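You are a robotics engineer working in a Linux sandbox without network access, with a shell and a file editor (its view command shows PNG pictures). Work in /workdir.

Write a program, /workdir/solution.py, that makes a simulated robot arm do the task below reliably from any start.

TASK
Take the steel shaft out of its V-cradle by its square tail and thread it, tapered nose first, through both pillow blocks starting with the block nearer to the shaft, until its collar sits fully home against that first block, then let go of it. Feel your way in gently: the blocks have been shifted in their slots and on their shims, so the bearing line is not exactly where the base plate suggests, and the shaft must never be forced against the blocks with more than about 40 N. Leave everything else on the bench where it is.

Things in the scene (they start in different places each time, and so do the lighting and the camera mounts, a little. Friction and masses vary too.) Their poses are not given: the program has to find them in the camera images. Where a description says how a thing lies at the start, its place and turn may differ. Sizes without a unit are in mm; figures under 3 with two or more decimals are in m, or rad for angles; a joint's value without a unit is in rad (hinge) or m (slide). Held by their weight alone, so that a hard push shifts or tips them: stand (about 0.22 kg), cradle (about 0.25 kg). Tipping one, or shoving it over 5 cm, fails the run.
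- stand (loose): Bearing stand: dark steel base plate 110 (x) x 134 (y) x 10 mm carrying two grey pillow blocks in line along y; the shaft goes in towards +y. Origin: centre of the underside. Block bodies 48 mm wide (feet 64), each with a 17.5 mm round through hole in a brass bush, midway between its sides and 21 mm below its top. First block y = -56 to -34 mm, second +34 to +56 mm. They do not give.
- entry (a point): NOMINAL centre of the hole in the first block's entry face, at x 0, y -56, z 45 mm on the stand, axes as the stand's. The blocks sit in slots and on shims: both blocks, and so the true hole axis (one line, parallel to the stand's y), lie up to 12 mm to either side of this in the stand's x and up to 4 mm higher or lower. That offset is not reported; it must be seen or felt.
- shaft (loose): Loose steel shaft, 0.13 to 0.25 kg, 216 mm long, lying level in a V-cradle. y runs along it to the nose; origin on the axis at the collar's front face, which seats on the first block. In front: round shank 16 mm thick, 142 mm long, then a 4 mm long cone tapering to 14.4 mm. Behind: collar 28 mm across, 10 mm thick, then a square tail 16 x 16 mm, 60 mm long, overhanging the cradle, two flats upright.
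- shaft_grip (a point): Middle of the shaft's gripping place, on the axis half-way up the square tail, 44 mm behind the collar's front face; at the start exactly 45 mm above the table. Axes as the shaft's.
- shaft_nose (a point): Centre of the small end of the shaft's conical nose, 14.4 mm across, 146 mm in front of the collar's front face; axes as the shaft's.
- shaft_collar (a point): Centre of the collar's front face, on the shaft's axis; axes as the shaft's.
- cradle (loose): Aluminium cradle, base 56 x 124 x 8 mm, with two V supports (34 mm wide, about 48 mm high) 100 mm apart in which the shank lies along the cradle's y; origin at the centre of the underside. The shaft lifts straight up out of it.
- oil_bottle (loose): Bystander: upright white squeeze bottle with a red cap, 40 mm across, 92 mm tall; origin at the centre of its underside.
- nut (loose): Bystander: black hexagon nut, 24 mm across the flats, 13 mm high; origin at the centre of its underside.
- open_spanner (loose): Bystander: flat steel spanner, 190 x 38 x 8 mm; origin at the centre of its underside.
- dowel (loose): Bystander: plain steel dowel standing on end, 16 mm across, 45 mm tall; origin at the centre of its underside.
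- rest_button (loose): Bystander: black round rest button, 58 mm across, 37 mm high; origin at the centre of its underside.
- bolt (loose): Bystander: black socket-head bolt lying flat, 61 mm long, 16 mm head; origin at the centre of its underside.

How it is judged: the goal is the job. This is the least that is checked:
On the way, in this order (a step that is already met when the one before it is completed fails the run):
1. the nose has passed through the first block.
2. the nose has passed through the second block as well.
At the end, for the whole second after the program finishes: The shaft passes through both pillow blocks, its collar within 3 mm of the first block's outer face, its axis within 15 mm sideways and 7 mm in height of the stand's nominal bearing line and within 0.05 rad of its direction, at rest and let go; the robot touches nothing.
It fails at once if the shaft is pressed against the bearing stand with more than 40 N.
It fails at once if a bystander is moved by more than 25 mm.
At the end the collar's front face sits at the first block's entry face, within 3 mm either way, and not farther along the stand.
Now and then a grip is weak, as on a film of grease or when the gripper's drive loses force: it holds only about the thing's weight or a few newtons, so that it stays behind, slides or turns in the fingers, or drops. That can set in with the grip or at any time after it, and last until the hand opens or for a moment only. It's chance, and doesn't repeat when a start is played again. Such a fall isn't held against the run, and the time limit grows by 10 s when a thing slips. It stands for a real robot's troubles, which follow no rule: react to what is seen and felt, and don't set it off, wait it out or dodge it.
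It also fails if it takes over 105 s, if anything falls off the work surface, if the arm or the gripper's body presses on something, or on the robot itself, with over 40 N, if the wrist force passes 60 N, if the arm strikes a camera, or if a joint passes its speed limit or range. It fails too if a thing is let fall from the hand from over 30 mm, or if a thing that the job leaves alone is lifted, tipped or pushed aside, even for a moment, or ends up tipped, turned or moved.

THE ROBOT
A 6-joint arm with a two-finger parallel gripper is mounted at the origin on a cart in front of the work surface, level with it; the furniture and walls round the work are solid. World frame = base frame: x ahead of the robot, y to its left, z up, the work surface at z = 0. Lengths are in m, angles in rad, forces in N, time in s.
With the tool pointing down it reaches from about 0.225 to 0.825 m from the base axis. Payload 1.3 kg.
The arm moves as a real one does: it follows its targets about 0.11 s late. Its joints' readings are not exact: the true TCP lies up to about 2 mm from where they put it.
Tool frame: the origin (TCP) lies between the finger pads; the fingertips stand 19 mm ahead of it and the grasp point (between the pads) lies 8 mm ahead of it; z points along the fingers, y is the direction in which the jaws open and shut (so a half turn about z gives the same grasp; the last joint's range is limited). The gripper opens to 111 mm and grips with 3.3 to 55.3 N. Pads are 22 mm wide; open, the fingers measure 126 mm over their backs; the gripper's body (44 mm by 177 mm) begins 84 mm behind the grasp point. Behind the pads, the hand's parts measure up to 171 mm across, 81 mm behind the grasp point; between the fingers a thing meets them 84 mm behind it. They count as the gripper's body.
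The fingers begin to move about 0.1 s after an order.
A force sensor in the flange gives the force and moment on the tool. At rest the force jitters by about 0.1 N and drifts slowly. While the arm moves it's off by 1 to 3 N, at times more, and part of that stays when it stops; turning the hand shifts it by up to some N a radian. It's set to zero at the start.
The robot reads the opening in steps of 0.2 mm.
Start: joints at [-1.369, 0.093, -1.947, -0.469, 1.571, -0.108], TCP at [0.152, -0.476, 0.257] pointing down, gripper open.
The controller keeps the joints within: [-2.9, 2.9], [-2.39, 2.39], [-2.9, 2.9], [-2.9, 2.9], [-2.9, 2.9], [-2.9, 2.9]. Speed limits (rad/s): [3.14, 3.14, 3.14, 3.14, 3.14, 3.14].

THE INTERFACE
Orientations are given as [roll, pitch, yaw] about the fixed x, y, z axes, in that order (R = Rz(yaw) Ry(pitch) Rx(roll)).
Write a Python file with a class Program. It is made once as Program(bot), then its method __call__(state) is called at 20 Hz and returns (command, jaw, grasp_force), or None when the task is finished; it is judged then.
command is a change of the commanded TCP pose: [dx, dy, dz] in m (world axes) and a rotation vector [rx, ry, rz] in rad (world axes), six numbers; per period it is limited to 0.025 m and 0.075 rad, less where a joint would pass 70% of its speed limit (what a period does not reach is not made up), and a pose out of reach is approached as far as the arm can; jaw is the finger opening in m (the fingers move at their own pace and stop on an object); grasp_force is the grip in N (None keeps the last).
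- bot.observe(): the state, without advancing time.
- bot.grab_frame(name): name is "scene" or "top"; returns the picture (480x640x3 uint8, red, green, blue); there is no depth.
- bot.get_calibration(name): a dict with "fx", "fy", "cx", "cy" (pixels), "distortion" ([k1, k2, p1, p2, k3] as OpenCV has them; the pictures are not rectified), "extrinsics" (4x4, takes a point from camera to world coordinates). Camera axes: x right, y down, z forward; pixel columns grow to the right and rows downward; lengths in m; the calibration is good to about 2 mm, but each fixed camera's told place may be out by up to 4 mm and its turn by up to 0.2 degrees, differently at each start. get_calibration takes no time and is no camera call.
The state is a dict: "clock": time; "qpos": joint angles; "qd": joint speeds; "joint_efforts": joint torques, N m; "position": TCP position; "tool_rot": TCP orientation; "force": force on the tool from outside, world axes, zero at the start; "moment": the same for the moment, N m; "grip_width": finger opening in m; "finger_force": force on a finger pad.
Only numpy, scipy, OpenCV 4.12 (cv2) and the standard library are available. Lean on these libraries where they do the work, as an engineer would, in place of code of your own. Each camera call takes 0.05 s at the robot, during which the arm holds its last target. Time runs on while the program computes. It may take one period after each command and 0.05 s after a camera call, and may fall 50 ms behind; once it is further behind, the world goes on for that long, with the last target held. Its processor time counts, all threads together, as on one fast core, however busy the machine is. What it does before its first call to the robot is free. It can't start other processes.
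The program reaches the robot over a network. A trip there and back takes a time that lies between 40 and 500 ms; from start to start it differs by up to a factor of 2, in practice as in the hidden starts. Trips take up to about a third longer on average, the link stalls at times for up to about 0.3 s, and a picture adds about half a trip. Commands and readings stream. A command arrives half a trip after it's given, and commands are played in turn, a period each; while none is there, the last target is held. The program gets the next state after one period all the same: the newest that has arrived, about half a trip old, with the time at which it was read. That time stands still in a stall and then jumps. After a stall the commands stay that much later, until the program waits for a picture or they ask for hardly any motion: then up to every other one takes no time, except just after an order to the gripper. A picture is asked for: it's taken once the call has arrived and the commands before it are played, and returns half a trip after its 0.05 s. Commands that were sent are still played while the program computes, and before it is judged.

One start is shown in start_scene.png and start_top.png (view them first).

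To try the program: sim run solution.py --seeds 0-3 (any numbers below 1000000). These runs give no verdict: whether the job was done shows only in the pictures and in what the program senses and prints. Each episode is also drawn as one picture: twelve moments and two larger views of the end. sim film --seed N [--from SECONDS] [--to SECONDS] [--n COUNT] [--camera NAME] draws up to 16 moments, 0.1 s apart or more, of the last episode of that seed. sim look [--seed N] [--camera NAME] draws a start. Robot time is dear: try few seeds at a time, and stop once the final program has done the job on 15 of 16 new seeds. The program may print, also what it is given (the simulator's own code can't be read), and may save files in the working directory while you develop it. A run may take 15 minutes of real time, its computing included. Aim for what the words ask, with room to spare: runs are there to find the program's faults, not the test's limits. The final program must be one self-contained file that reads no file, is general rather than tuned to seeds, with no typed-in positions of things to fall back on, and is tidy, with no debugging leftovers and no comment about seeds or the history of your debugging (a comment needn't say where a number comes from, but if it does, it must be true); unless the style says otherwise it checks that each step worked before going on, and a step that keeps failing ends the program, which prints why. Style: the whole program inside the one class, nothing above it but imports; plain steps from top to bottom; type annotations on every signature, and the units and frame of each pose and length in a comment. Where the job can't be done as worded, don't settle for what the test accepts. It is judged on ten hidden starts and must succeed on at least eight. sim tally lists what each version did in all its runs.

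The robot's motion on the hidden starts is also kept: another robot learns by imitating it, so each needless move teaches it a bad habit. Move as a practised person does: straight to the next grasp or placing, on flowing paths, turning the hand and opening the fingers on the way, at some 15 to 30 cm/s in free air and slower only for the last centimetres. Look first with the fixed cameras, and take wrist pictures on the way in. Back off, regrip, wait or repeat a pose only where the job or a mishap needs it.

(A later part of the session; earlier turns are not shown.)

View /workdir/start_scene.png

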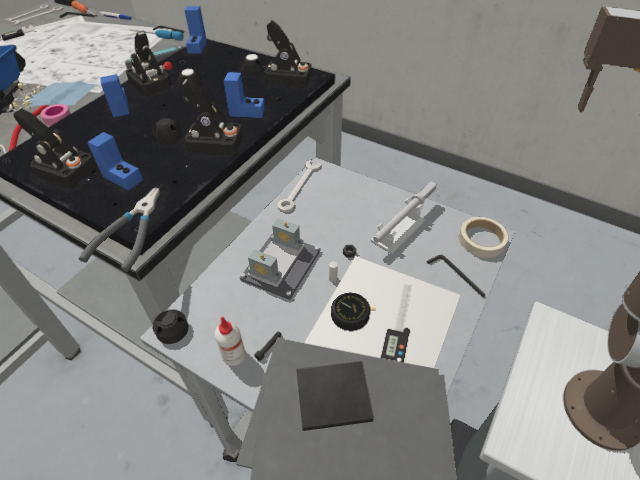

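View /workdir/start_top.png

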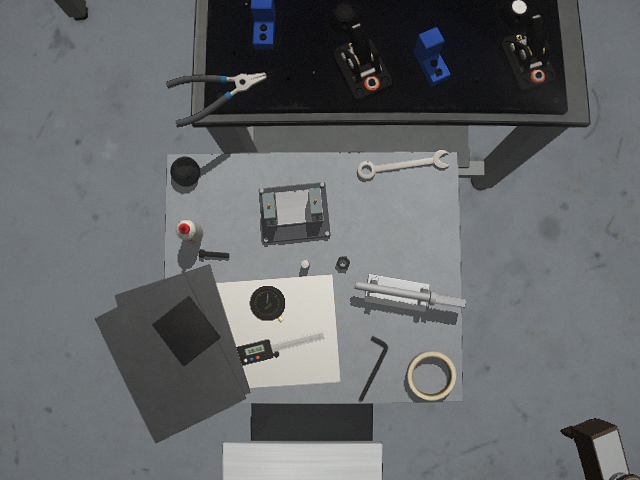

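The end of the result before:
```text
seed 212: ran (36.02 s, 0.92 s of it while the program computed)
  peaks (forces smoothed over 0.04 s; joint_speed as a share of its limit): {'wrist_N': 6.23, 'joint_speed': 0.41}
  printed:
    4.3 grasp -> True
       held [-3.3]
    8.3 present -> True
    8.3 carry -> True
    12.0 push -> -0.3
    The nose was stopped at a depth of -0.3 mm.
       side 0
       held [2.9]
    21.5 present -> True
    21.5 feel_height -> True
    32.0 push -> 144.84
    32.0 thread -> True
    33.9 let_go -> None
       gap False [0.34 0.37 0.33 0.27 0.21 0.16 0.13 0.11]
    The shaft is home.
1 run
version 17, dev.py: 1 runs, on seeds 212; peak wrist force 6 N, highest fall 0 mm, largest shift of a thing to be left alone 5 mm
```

```bash
cd /workdir && md5sum solution.py; for s in 216-219 220-223; do sim run solution.py --seeds $s | grep -v -e drawn -e printed; done; sim tally | tail -1
```

```text
39e15123729e88266a4f66b08d91afb7  solution.py
seed 216: ran (23.07 s, 1.0 s of it while the program computed)
  peaks (forces smoothed over 0.04 s; joint_speed as a share of its limit): {'wrist_N': 4.35, 'joint_speed': 0.46}
    The shaft is home.
seed 217: ran (23.11 s, 0.73 s of it while the program computed)
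  peaks (forces smoothed over 0.04 s; joint_speed as a share of its limit): {'wrist_N': 6.5, 'joint_speed': 0.45}
    The shaft is home.
seed 218: ran (23.44 s, 1.4 s of it while the program computed)
  peaks (forces smoothed over 0.04 s; joint_speed as a share of its limit): {'wrist_N': 5.57, 'joint_speed': 0.31}
    The shaft is home.
seed 219: ran (23.17 s, 1.3 s of it while the program computed)
  peaks (forces smoothed over 0.04 s; joint_speed as a share of its limit): {'wrist_N': 5.15, 'joint_speed': 0.3}
    The shaft is home.
4 run
seed 220: ran (22.91 s, 0.81 s of it while the program computed)
  peaks (forces smoothed over 0.04 s; joint_speed as a share of its limit): {'wrist_N': 5.93, 'joint_speed': 0.25}
    The shaft is home.
seed 221: ran (22.72 s, 0.79 s of it while the program computed)
  peaks (forces smoothed over 0.04 s; joint_speed as a share of its limit): {'wrist_N': 5.51, 'joint_speed': 0.45}
    The shaft is home.
seed 222: ran (23.47 s, 0.84 s of it while the program computed)
  peaks (forces smoothed over 0.04 s; joint_speed as a share of its limit): {'wrist_N': 5.93, 'joint_speed': 0.54}
    The shaft is home.
seed 223: ran (24.68 s, 0.76 s of it while the program computed)
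  peaks (forces smoothed over 0.04 s; joint_speed as a share of its limit): {'wrist_N': 5.51, 'joint_speed': 0.34}
    The shaft is home.
4 run
version 18, solution.py as it stands: 8 runs, on seeds 216-223; peak wrist force 6 N, highest fall 0 mm, largest shift of a thing to be left alone 5 mm
```

```bash
cd /workdir && for s in 224-227 228-231; do sim run solution.py --seeds $s | grep -v -e drawn -e printed; done; sim tally; python3 - <<'E'
import cv2,glob,numpy as np
c=[]
for s in range(216,232):
    im=cv2.imread(sorted(glob.glob(f'pics/film_*_{s}.png'))[-1]); x=cv2.resize(im[675+125:675+305,155:425],None,fx=1.8,fy=1.8,interpolation=cv2.INTER_CUBIC); cv2.putText(x,str(s),(5,20),0,.6,(0,255,255),2); c.append(x)
cv2.imwrite('m.png',np.vstack([np.hstack(c[i:i+4]) for i in range(0,16,4)]))
E
```

View /workdir/m.png

```text
seed 224: ran (22.76 s, 0.77 s of it while the program computed)
  peaks (forces smoothed over 0.04 s; joint_speed as a share of its limit): {'wrist_N': 4.51, 'joint_speed': 0.31}
    The shaft is home.
seed 225: ran (24.6 s, 0.81 s of it while the program computed)
  peaks (forces smoothed over 0.04 s; joint_speed as a share of its limit): {'wrist_N': 6.33, 'joint_speed': 0.3}
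    The hold cannot be trusted (finger force 5 N): gripping anew.
    The shaft is home.
seed 226: ran (32.89 s, 1.86 s of it while the program computed)
  peaks (forces smoothed over 0.04 s; joint_speed as a share of its limit): {'wrist_N': 6.49, 'joint_speed': 0.63}
    The hold cannot be trusted (finger force 55 N): gripping anew.
    The shaft is not home yet: finding it again.
    The shaft is home.
seed 227: ran (32.32 s, 1.74 s of it while the program computed)
  peaks (forces smoothed over 0.04 s; joint_speed as a share of its limit): {'wrist_N': 3.94, 'joint_speed': 0.33}
    The hold cannot be trusted (finger force 55 N): gripping anew.
    The shaft is not home yet: finding it again.
    The shaft is home.
4 run
seed 228: ran (32.06 s, 1.57 s of it while the program computed)
  peaks (forces smoothed over 0.04 s; joint_speed as a share of its limit): {'wrist_N': 6.18, 'joint_speed': 0.3}
    The hold cannot be trusted (finger force 55 N): gripping anew.
    The shaft is not home yet: finding it again.
    The shaft is home.
seed 229: ran (23.72 s, 0.82 s of it while the program computed)
  peaks (forces smoothed over 0.04 s; joint_speed as a share of its limit): {'wrist_N': 5.85, 'joint_speed': 0.42}
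    The shaft is home.
seed 230: ran (36.2 s, 2.35 s of it while the program computed)
  peaks (forces smoothed over 0.04 s; joint_speed as a share of its limit): {'wrist_N': 10.8, 'joint_speed': 0.47}
    The hold cannot be trusted (finger force 15 N): gripping anew.
    The hold cannot be trusted (finger force 55 N): gripping anew.
    The shaft is not home yet: finding it again.
    The shaft is home.
seed 231: ran (23.43 s, 0.89 s of it while the program computed)
  peaks (forces smoothed over 0.04 s; joint_speed as a share of its limit): {'wrist_N': 5.17, 'joint_speed': 0.64}
    The shaft is home.
4 run
versions 1-6: 33 runs
version 7, dev.py: 4 runs, on seeds 11,13,16-17; peak wrist force 6 N, highest fall 0 mm, largest shift of a thing to be left alone 5 mm
version 8, dev.py: 2 runs, on seeds 18-19; peak wrist force 6 N, highest fall 0 mm, largest shift of a thing to be left alone 55 mm
version 9, dev.py: 4 runs, on seeds 20-23; peak wrist force 17 N, highest fall 32 mm, largest shift of a thing to be left alone 12 mm
version 10, dev.py: 4 runs, on seeds 23-26; peak wrist force 7 N, highest fall 0 mm, largest shift of a thing to be left alone 5 mm
version 11, dev.py: 2 runs, on seeds 24-25; peak wrist force 6 N, highest fall 0 mm, largest shift of a thing to be left alone 5 mm
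version 12, dev.py: 3 runs, on seeds 27-28,201; peak wrist force 6 N, highest fall 0 mm, largest shift of a thing to be left alone 5 mm
version 13, solution.py: 8 runs, on seeds 200-207; peak wrist force 7 N, highest fall 0 mm, largest shift of a thing to be left alone 5 mm
version 14, solution.py: 8 runs, on seeds 208-215; peak wrist force 7 N, highest fall 0 mm, largest shift of a thing to be left alone 15 mm
version 15, dev.py: 2 runs, on seeds 215; peak wrist force 7 N, highest fall 2 mm, largest shift of a thing to be left alone 5 mm
version 16, dev.py: 1 runs, on seeds 212; peak wrist force 3 N, highest fall 2 mm, largest shift of a thing to be left alone 5 mm
version 17, dev.py: 1 runs, on seeds 212; peak wrist force 6 N, highest fall 0 mm, largest shift of a thing to be left alone 5 mm
version 18, solution.py as it stands: 16 runs, on seeds 216-231; peak wrist force 11 N, highest fall 0 mm, largest shift of a thing to be left alone 5 mm
```

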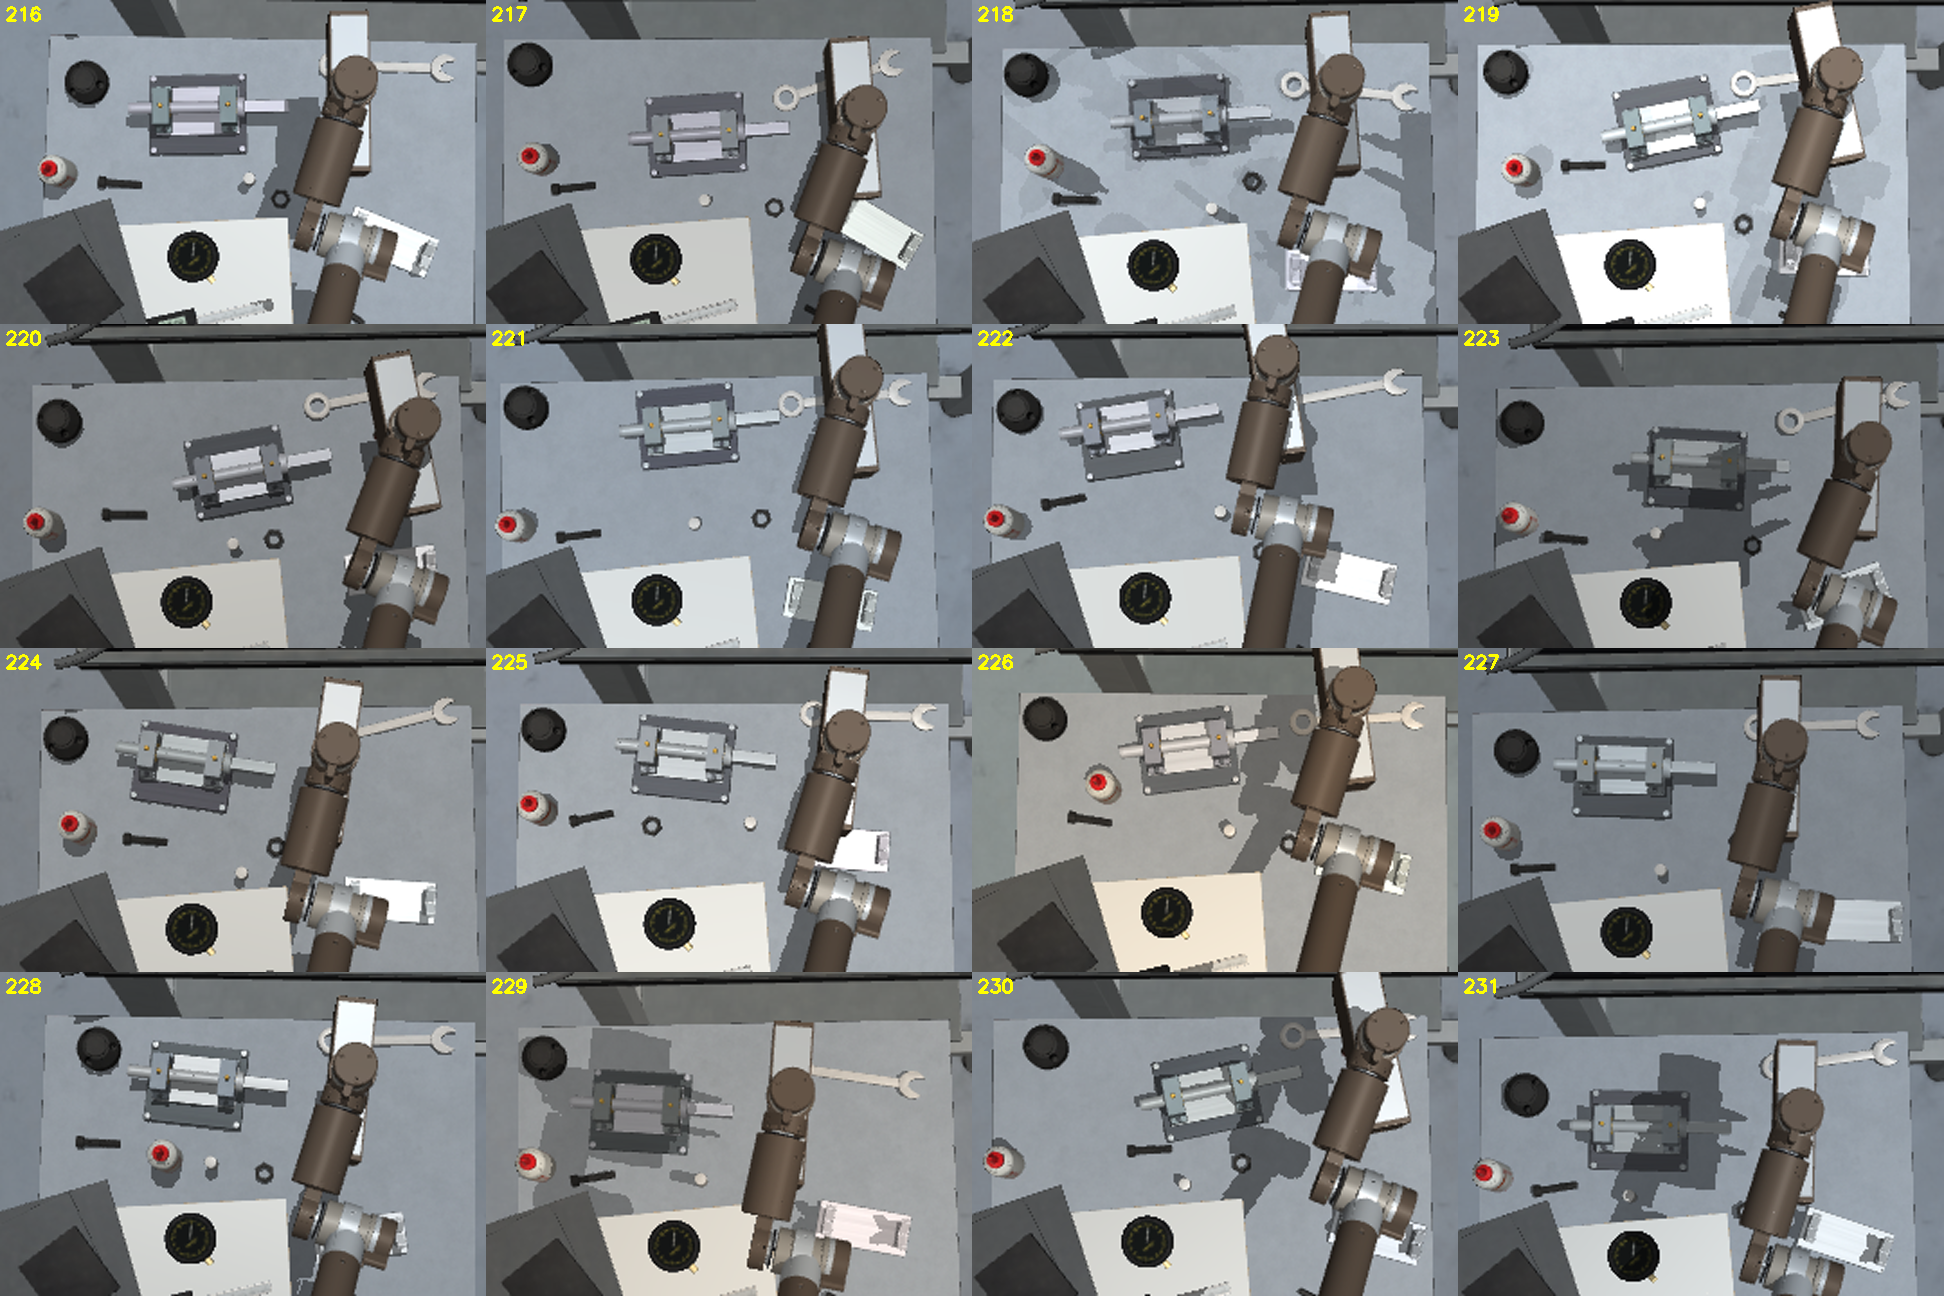

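```bash
cd /workdir && g(){ cp $(sim film --seed $1 --from $2 --to $3 --n 4 --camera scene | awk '{print $2}') w$1.png; }; g 226 4.4 5.9; g 227 4.4 5.9; g 228 4.4 5.9; g 230 6.4 8.5; python3 - <<'E'
import cv2,numpy as np
rows=[]
for s in (226,227,228,230):
    im=cv2.imread(f'w{s}.png'); H,W=im.shape[:2]; n=2 if H>=W*.7 else 4; w=W//n; h=w*3//4; c=[]
    for k in range(4):
        t=im[(k//n)*h:(k//n+1)*h,(k%n)*w:(k%n+1)*w]; x=cv2.resize(t[int(.24*h):int(.58*h),int(.52*w):int(.78*w)],(450,440),interpolation=cv2.INTER_CUBIC); x[:14,:80]=t[:14,:80]; cv2.putText(x,str(s),(5,40),0,.6,(0,255,255),2); c.append(x)
    rows.append(np.hstack(c))
print(im.shape); cv2.imwrite('m.png',np.vstack(rows))
E
```

View /workdir/m.png

```text
(900, 1200, 3)
```

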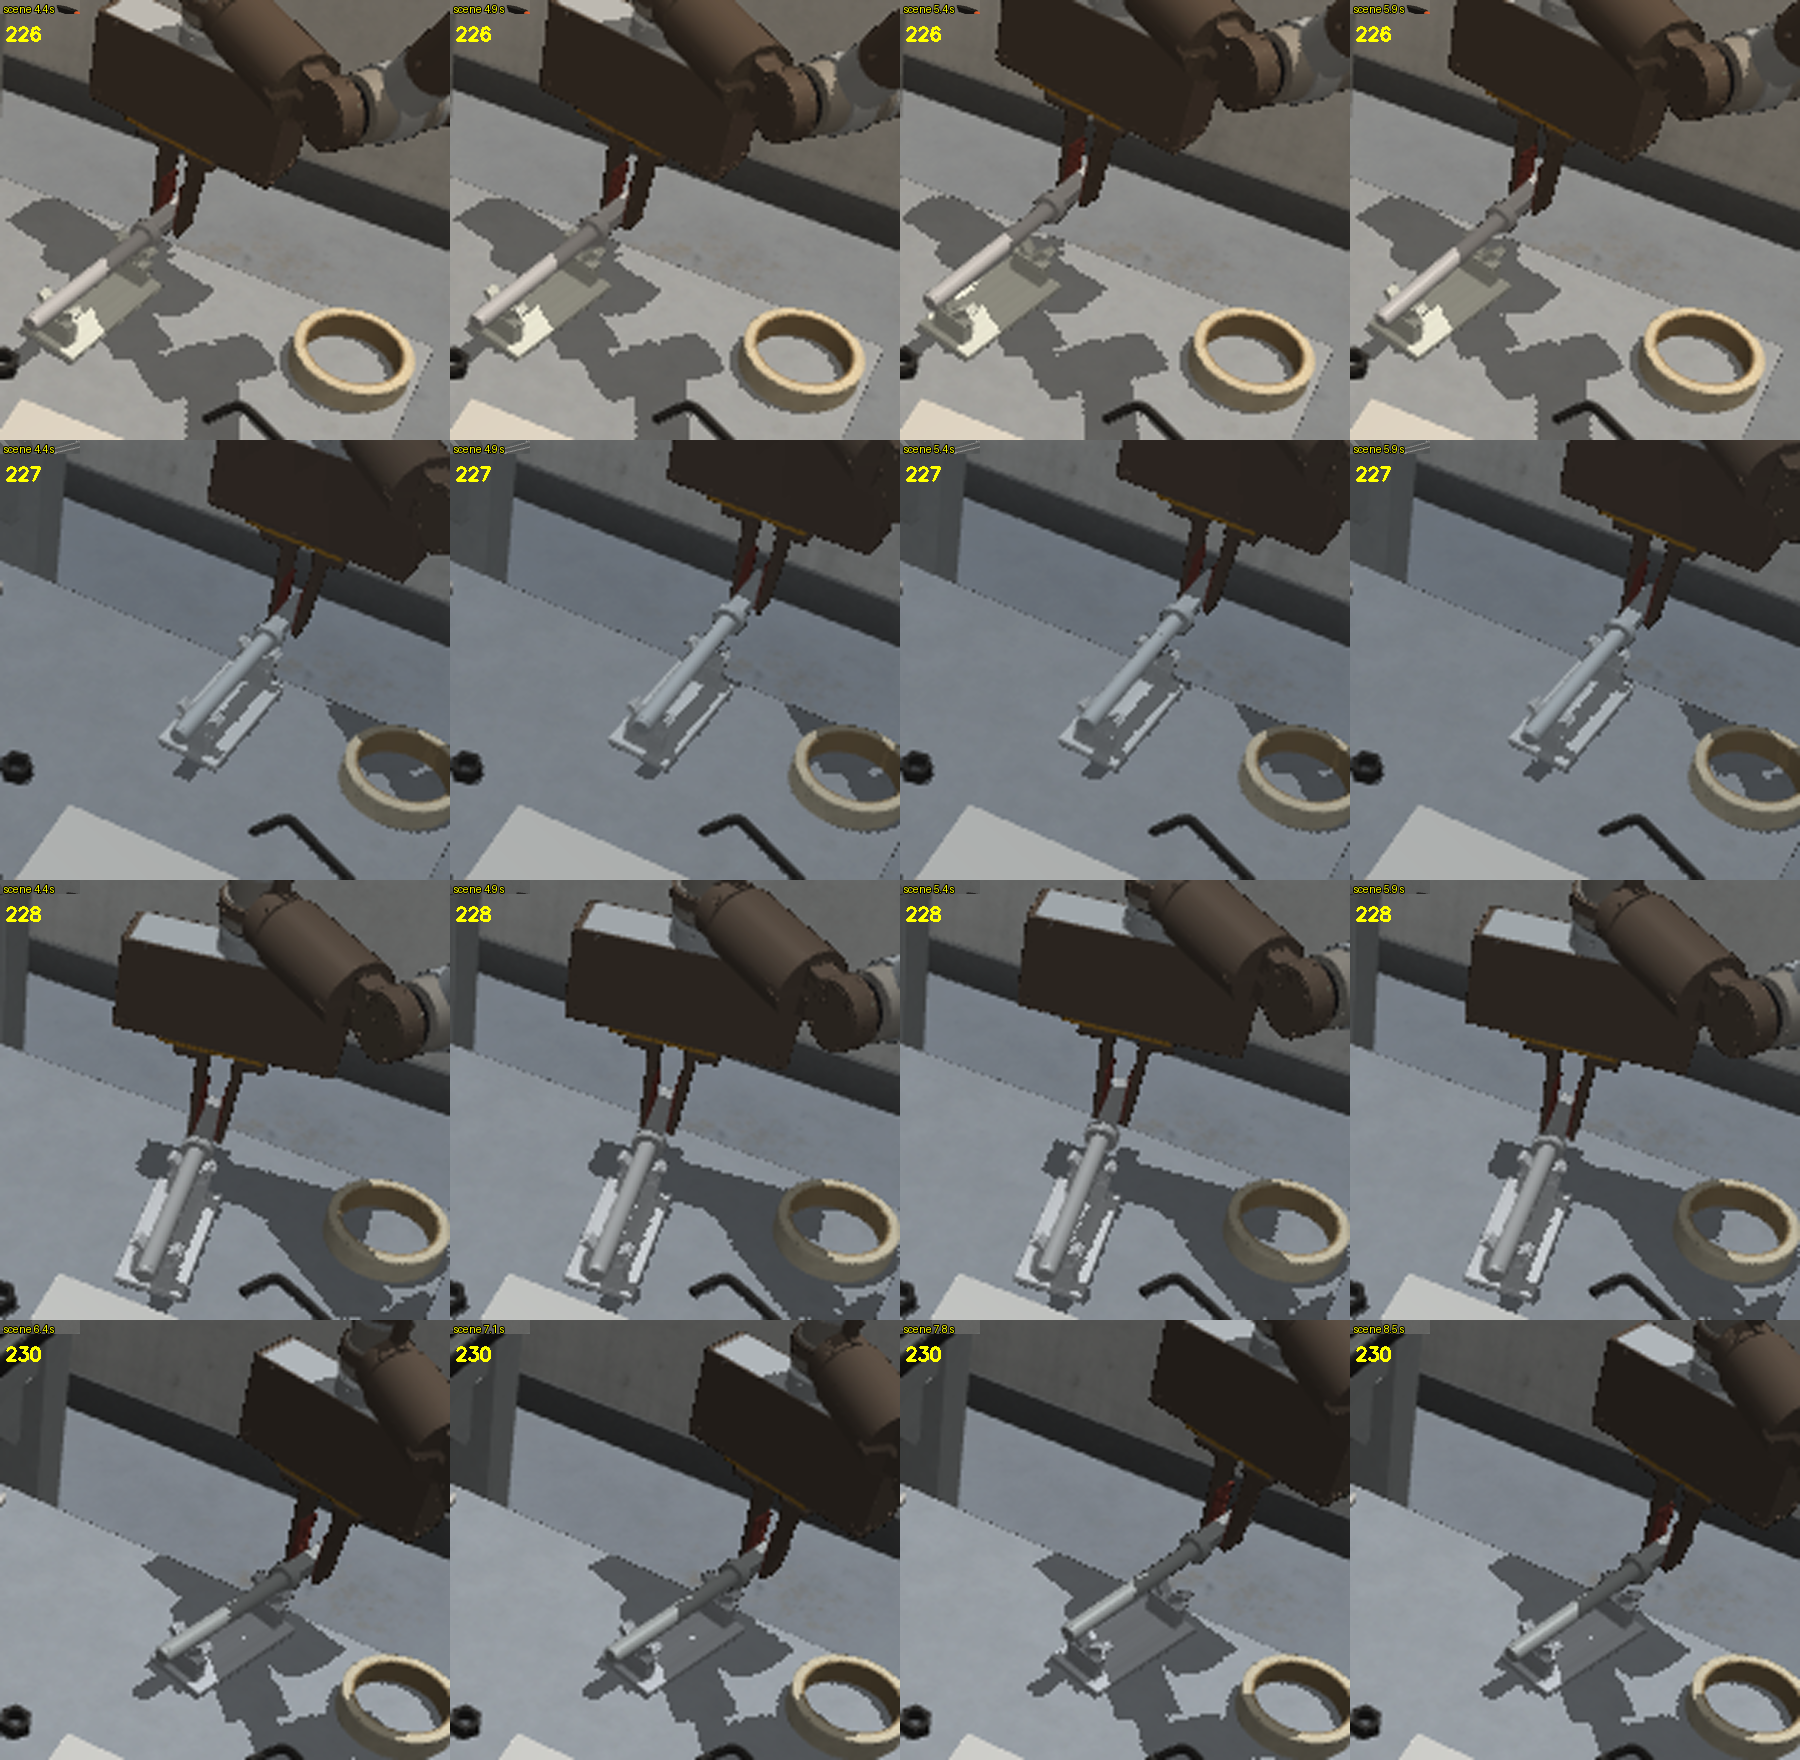

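```bash
cd /workdir && g(){ cp $(sim film --seed $1 --from $2 --to $3 --n 4 --camera scene | awk '{print $2}') w$1$4.png; }; g 226 4.7 5.0 a; g 226 5.1 5.4 b; g 227 4.3 4.6 a; g 227 4.7 5.0 b; g 230 6.9 7.2 a; g 230 7.3 7.6 b; python3 - <<'E'
import cv2,numpy as np
rows=[]
for s,(x0,y0) in ((226,(.52,.36)),(227,(.58,.33)),(230,(.58,.37))):
    c=[]
    for p in 'ab':
        im=cv2.imread(f'w{s}{p}.png'); w,h=600,450
        for k in range(4):
            t=im[(k//2)*h:(k//2+1)*h,(k%2)*w:(k%2+1)*w]; x=cv2.resize(t[int(y0*h):int(y0*h)+76,int(x0*w):int(x0*w)+80],None,fx=5.5,fy=5.5,interpolation=cv2.INTER_CUBIC); x[:14,:80]=t[:14,:80]
            for y in range(40,418,40): x[y,::4]=(0,0,255)
            cv2.putText(x,str(s),(5,36),0,.6,(0,255,255),2); c.append(x)
    rows+=[np.hstack(c[:4]),np.hstack(c[4:])]
cv2.imwrite('m.png',np.vstack(rows[:4])); cv2.imwrite('p.png',np.vstack(rows[4:]))
E
```

View /workdir/m.png

View /workdir/p.png

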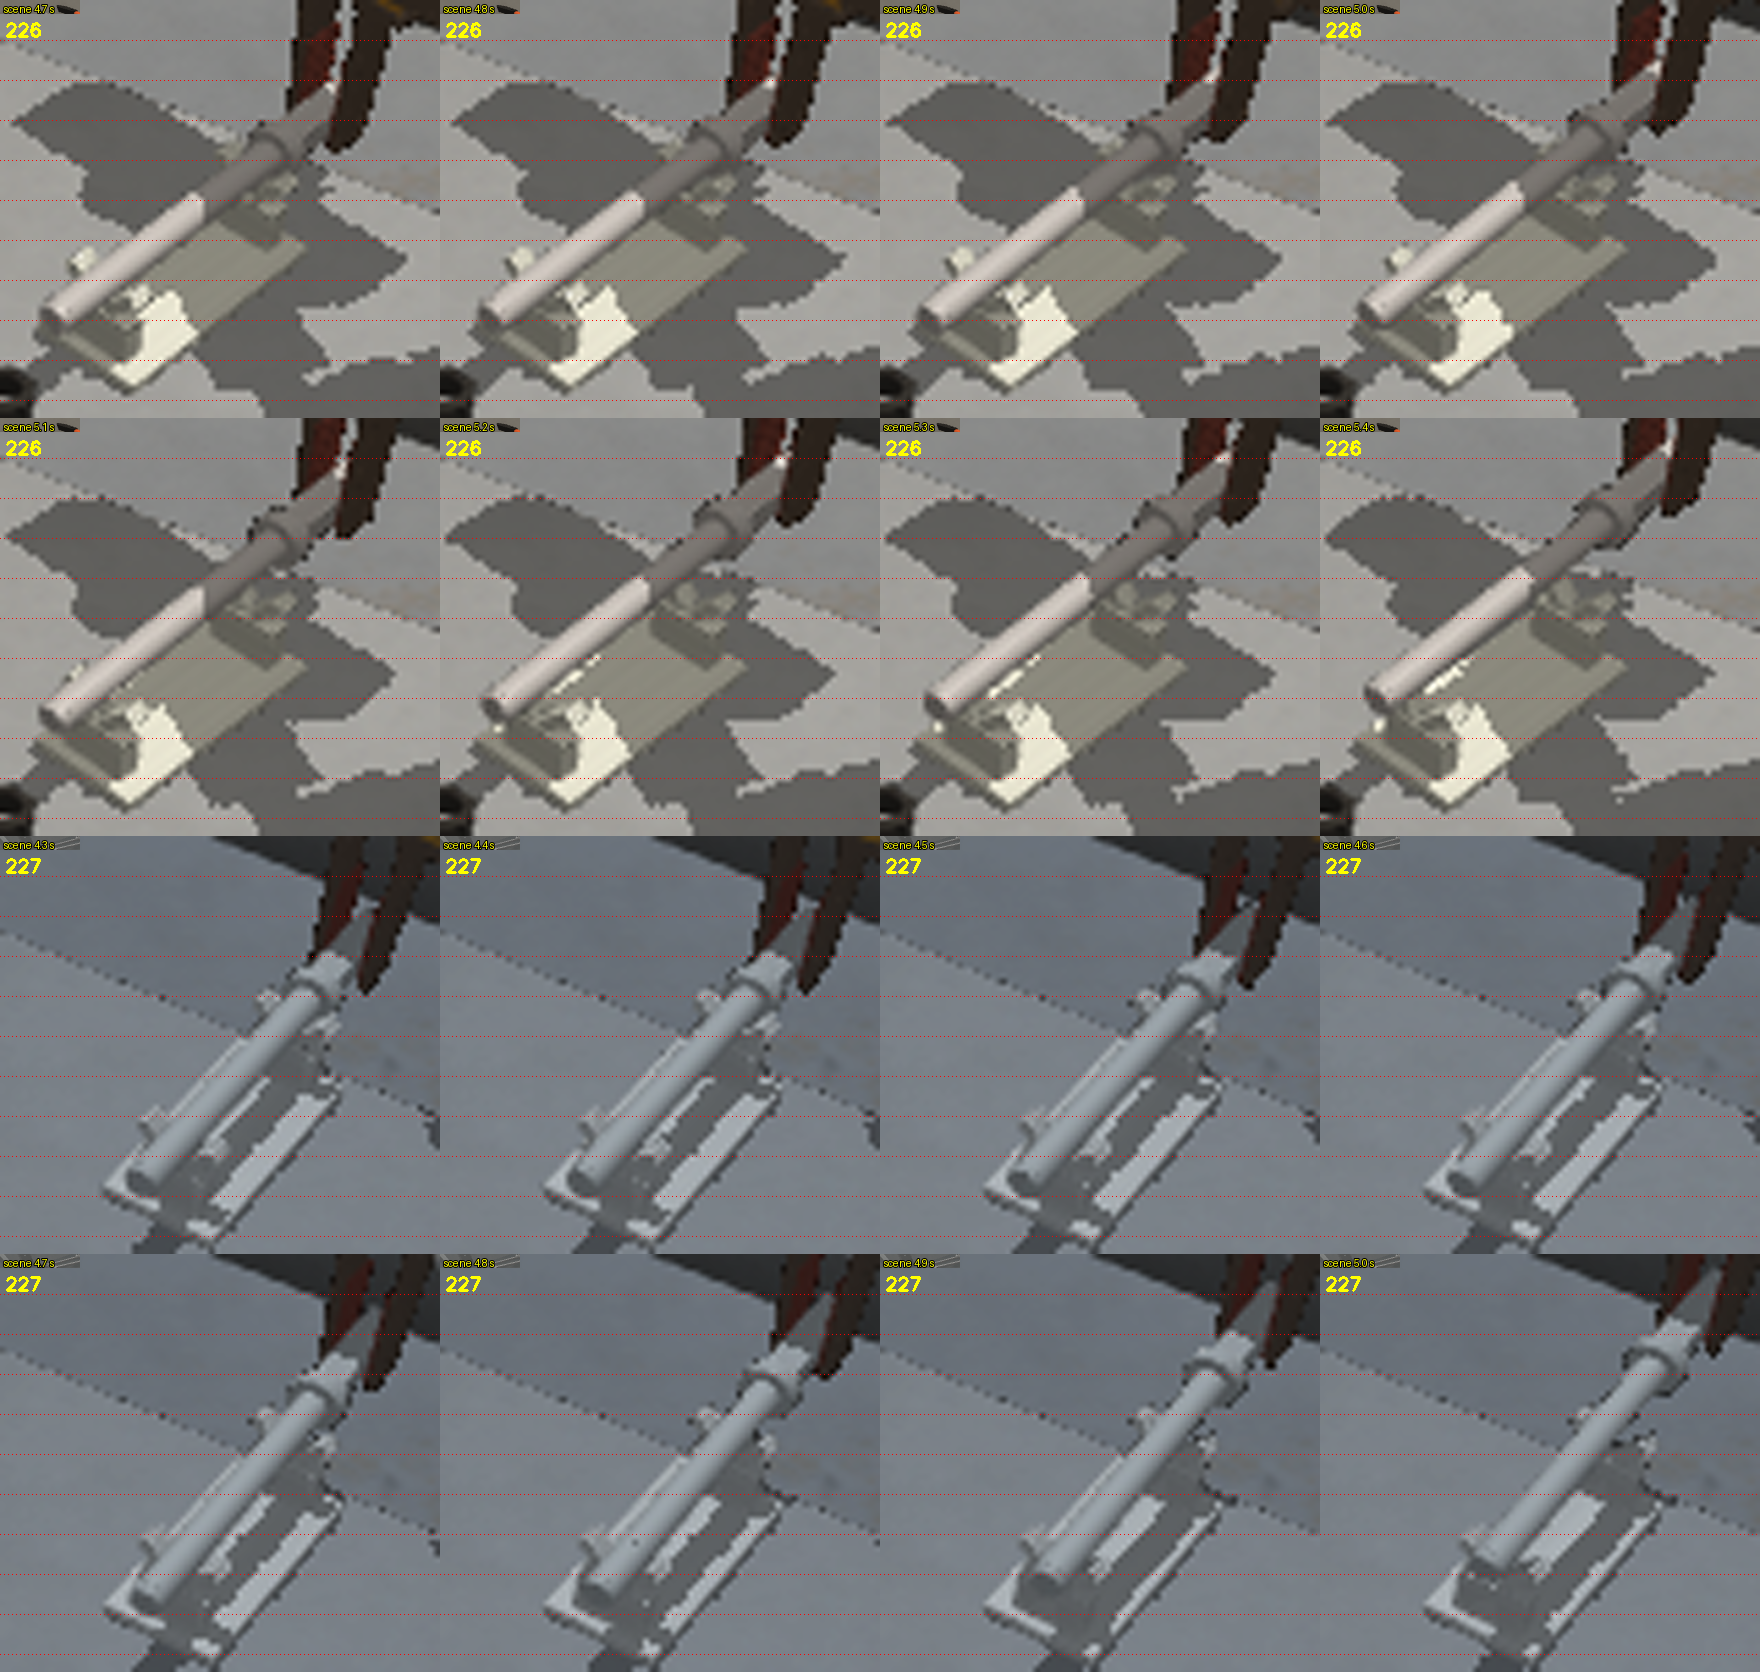

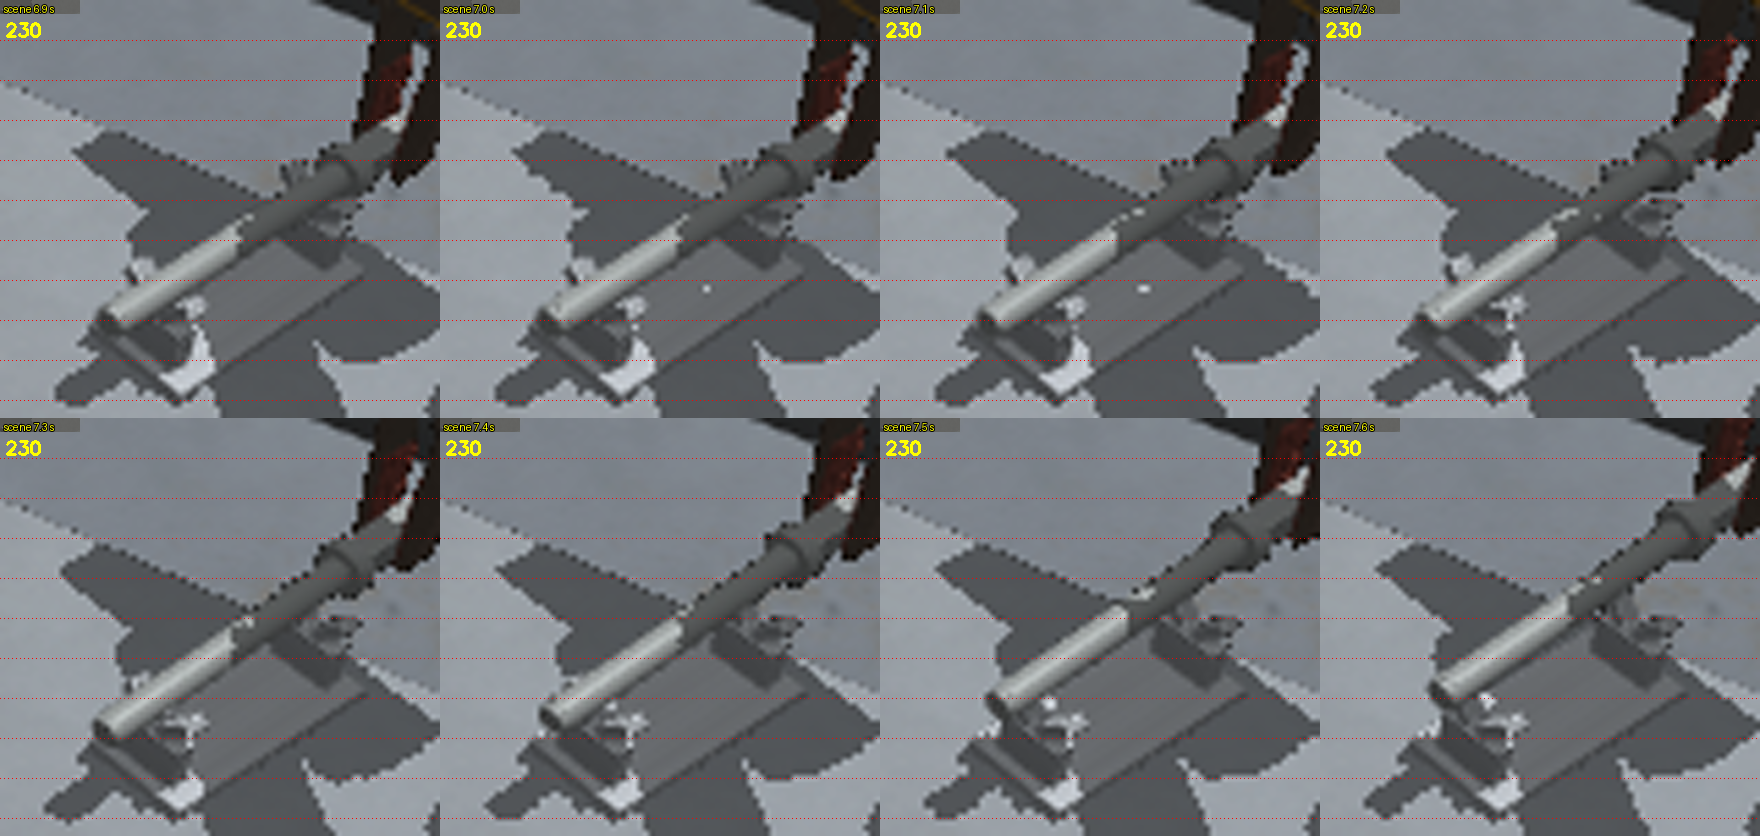

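```bash
cd /workdir && g(){ cp $(sim film --seed $1 --from $2 --to $3 --n 4 --camera scene | awk '{print $2}') w$1$4.png; }; g 224 4.3 4.6 a; g 224 4.7 5.0 b; python3 - <<'E'
import cv2,numpy as np,ast,re
c=[]
for p in 'ab':
    im=cv2.imread(f'w224{p}.png'); w,h=600,450
    for k in range(4):
        t=im[(k//2)*h:(k//2+1)*h,(k%2)*w:(k%2+1)*w]; x=cv2.resize(t[int(.36*h):int(.36*h)+76,int(.58*w):int(.58*w)+80],None,fx=5.5,fy=5.5,interpolation=cv2.INTER_CUBIC); x[:14,:80]=t[:14,:80]
        for y in range(40,418,40): x[y,::4]=(0,0,255)
        c.append(x)
cv2.imwrite('m.png',np.vstack([np.hstack(c[:4]),np.hstack(c[4:])]))
src=open('solution.py').read(); T=ast.parse(src)
print('top level:',[type(n).__name__ for n in T.body])
print('unannotated:',[f.name for f in ast.walk(T) if isinstance(f,ast.FunctionDef) and (f.returns is None or any(a.annotation is None and a.arg!='self' for a in f.args.args))],'lambdas',sum(isinstance(n,ast.Lambda) for n in ast.walk(T)))
print('leftovers:',re.findall(r'seed|dbg|debug|open\(|pickle|TODO',src))
names=set(re.findall(r'def (\w+)',src))|set(re.findall(r'\b[A-Z_]{4,}\b',src)); print('unused:',[n for n in names if len(re.findall(r'\b'+n+r'\b',src))<2])
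E
md5sum solution.py; wc -l solution.py
```

View /workdir/m.png

```text
top level: ['ImportFrom', 'ImportFrom', 'ImportFrom', 'ImportFrom', 'Import', 'Import', 'ImportFrom', 'ImportFrom', 'ImportFrom', 'ClassDef']
unannotated: [] lambdas 0
leftovers: []
unused: ['__call__', '__init__', 'TM_CCOEFF_NORMED']
39e15123729e88266a4f66b08d91afb7  solution.py
950 solution.py
```

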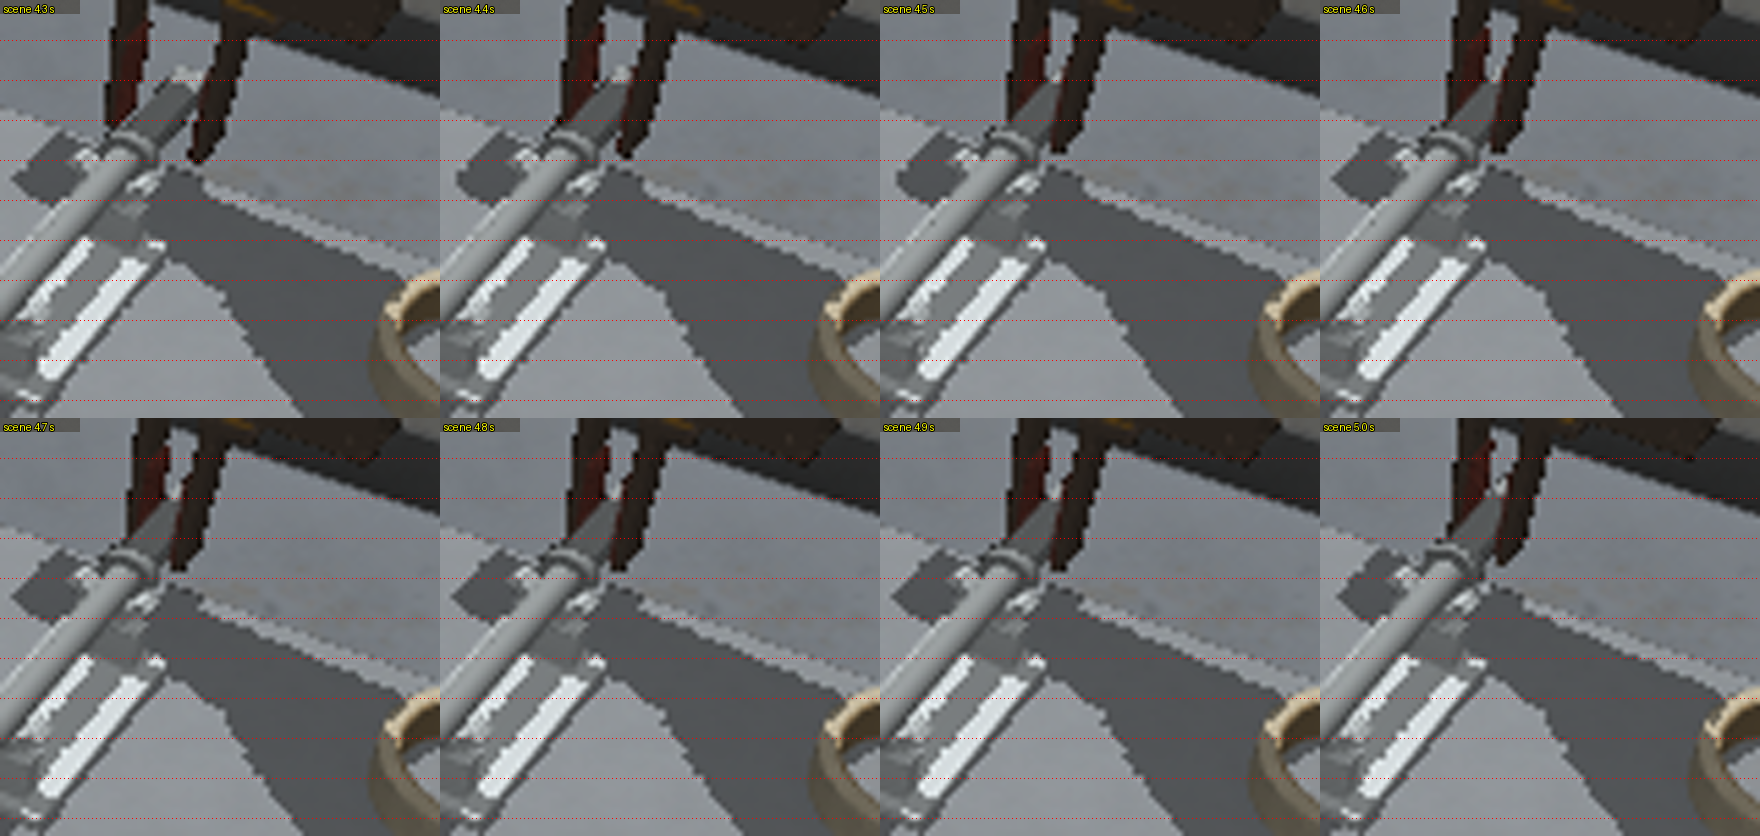

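```bash
cd /workdir && g(){ cp $(sim film --seed $1 --from $2 --to $3 --n 4 --camera scene | awk '{print $2}') w$1$4.png; }; g 224 4.9 5.2 a; g 224 5.3 5.6 b; python3 - <<'E'
import cv2,numpy as np
c=[]
for p in 'ab':
    im=cv2.imread(f'w224{p}.png'); w,h=600,450
    for k in range(4):
        t=im[(k//2)*h:(k//2+1)*h,(k%2)*w:(k%2+1)*w]; x=cv2.resize(t[int(.36*h):int(.36*h)+76,int(.535*w):int(.535*w)+80],None,fx=5.5,fy=5.5,interpolation=cv2.INTER_CUBIC); x[:14,:80]=t[:14,:80]
        for y in range(40,418,40): x[y,::4]=(0,0,255)
        c.append(x)
cv2.imwrite('m.png',np.vstack([np.hstack(c[:4]),np.hstack(c[4:])]))
E
```

View /workdir/m.png

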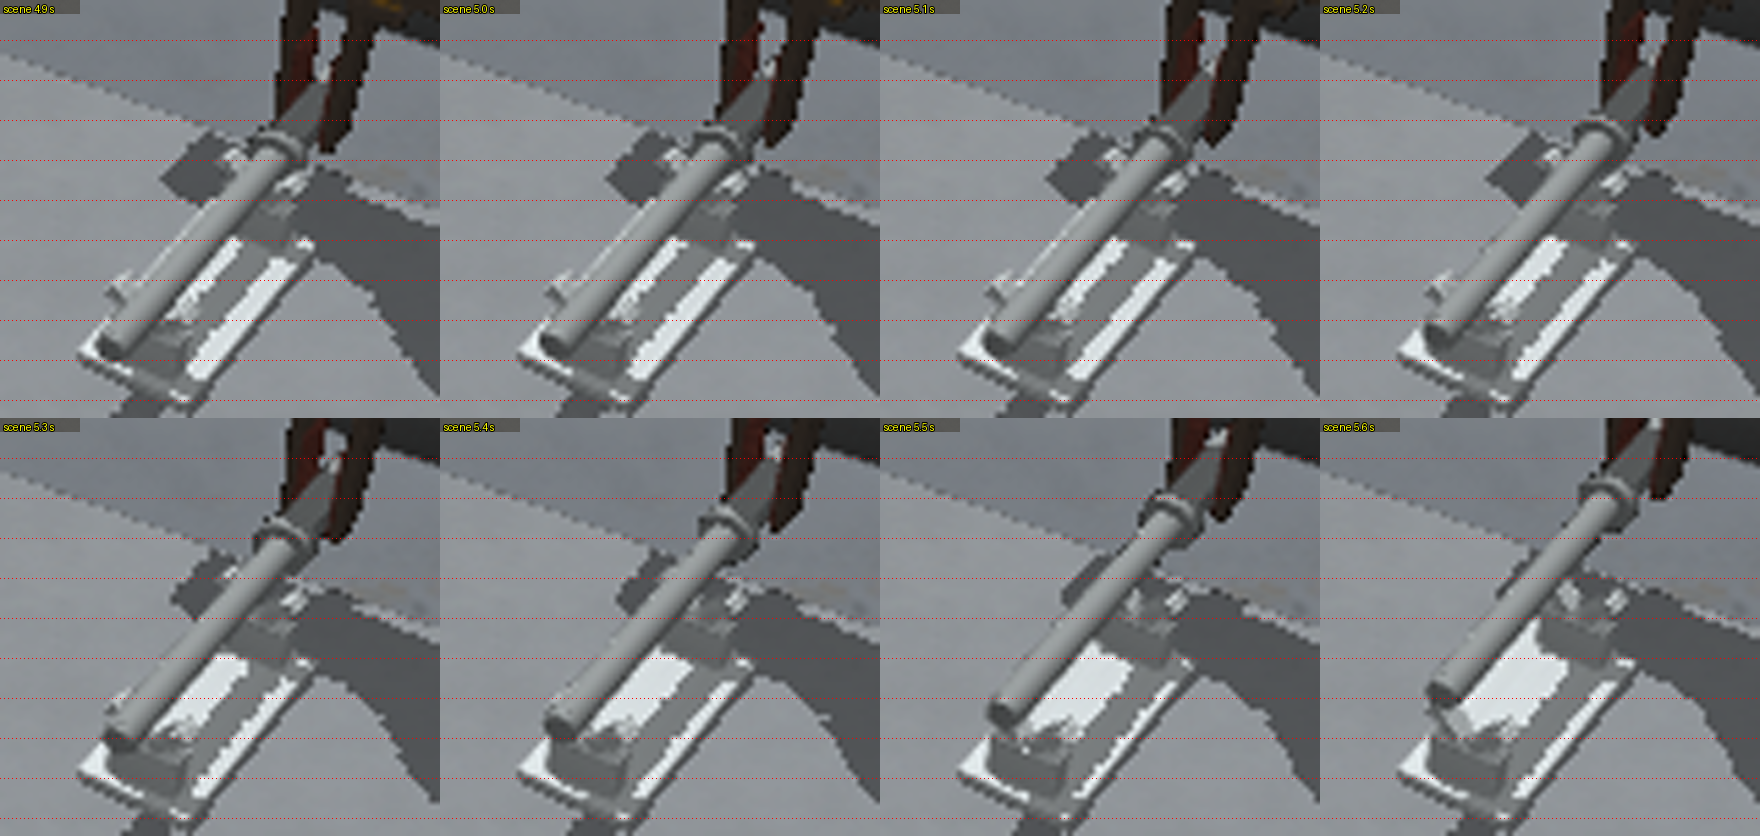

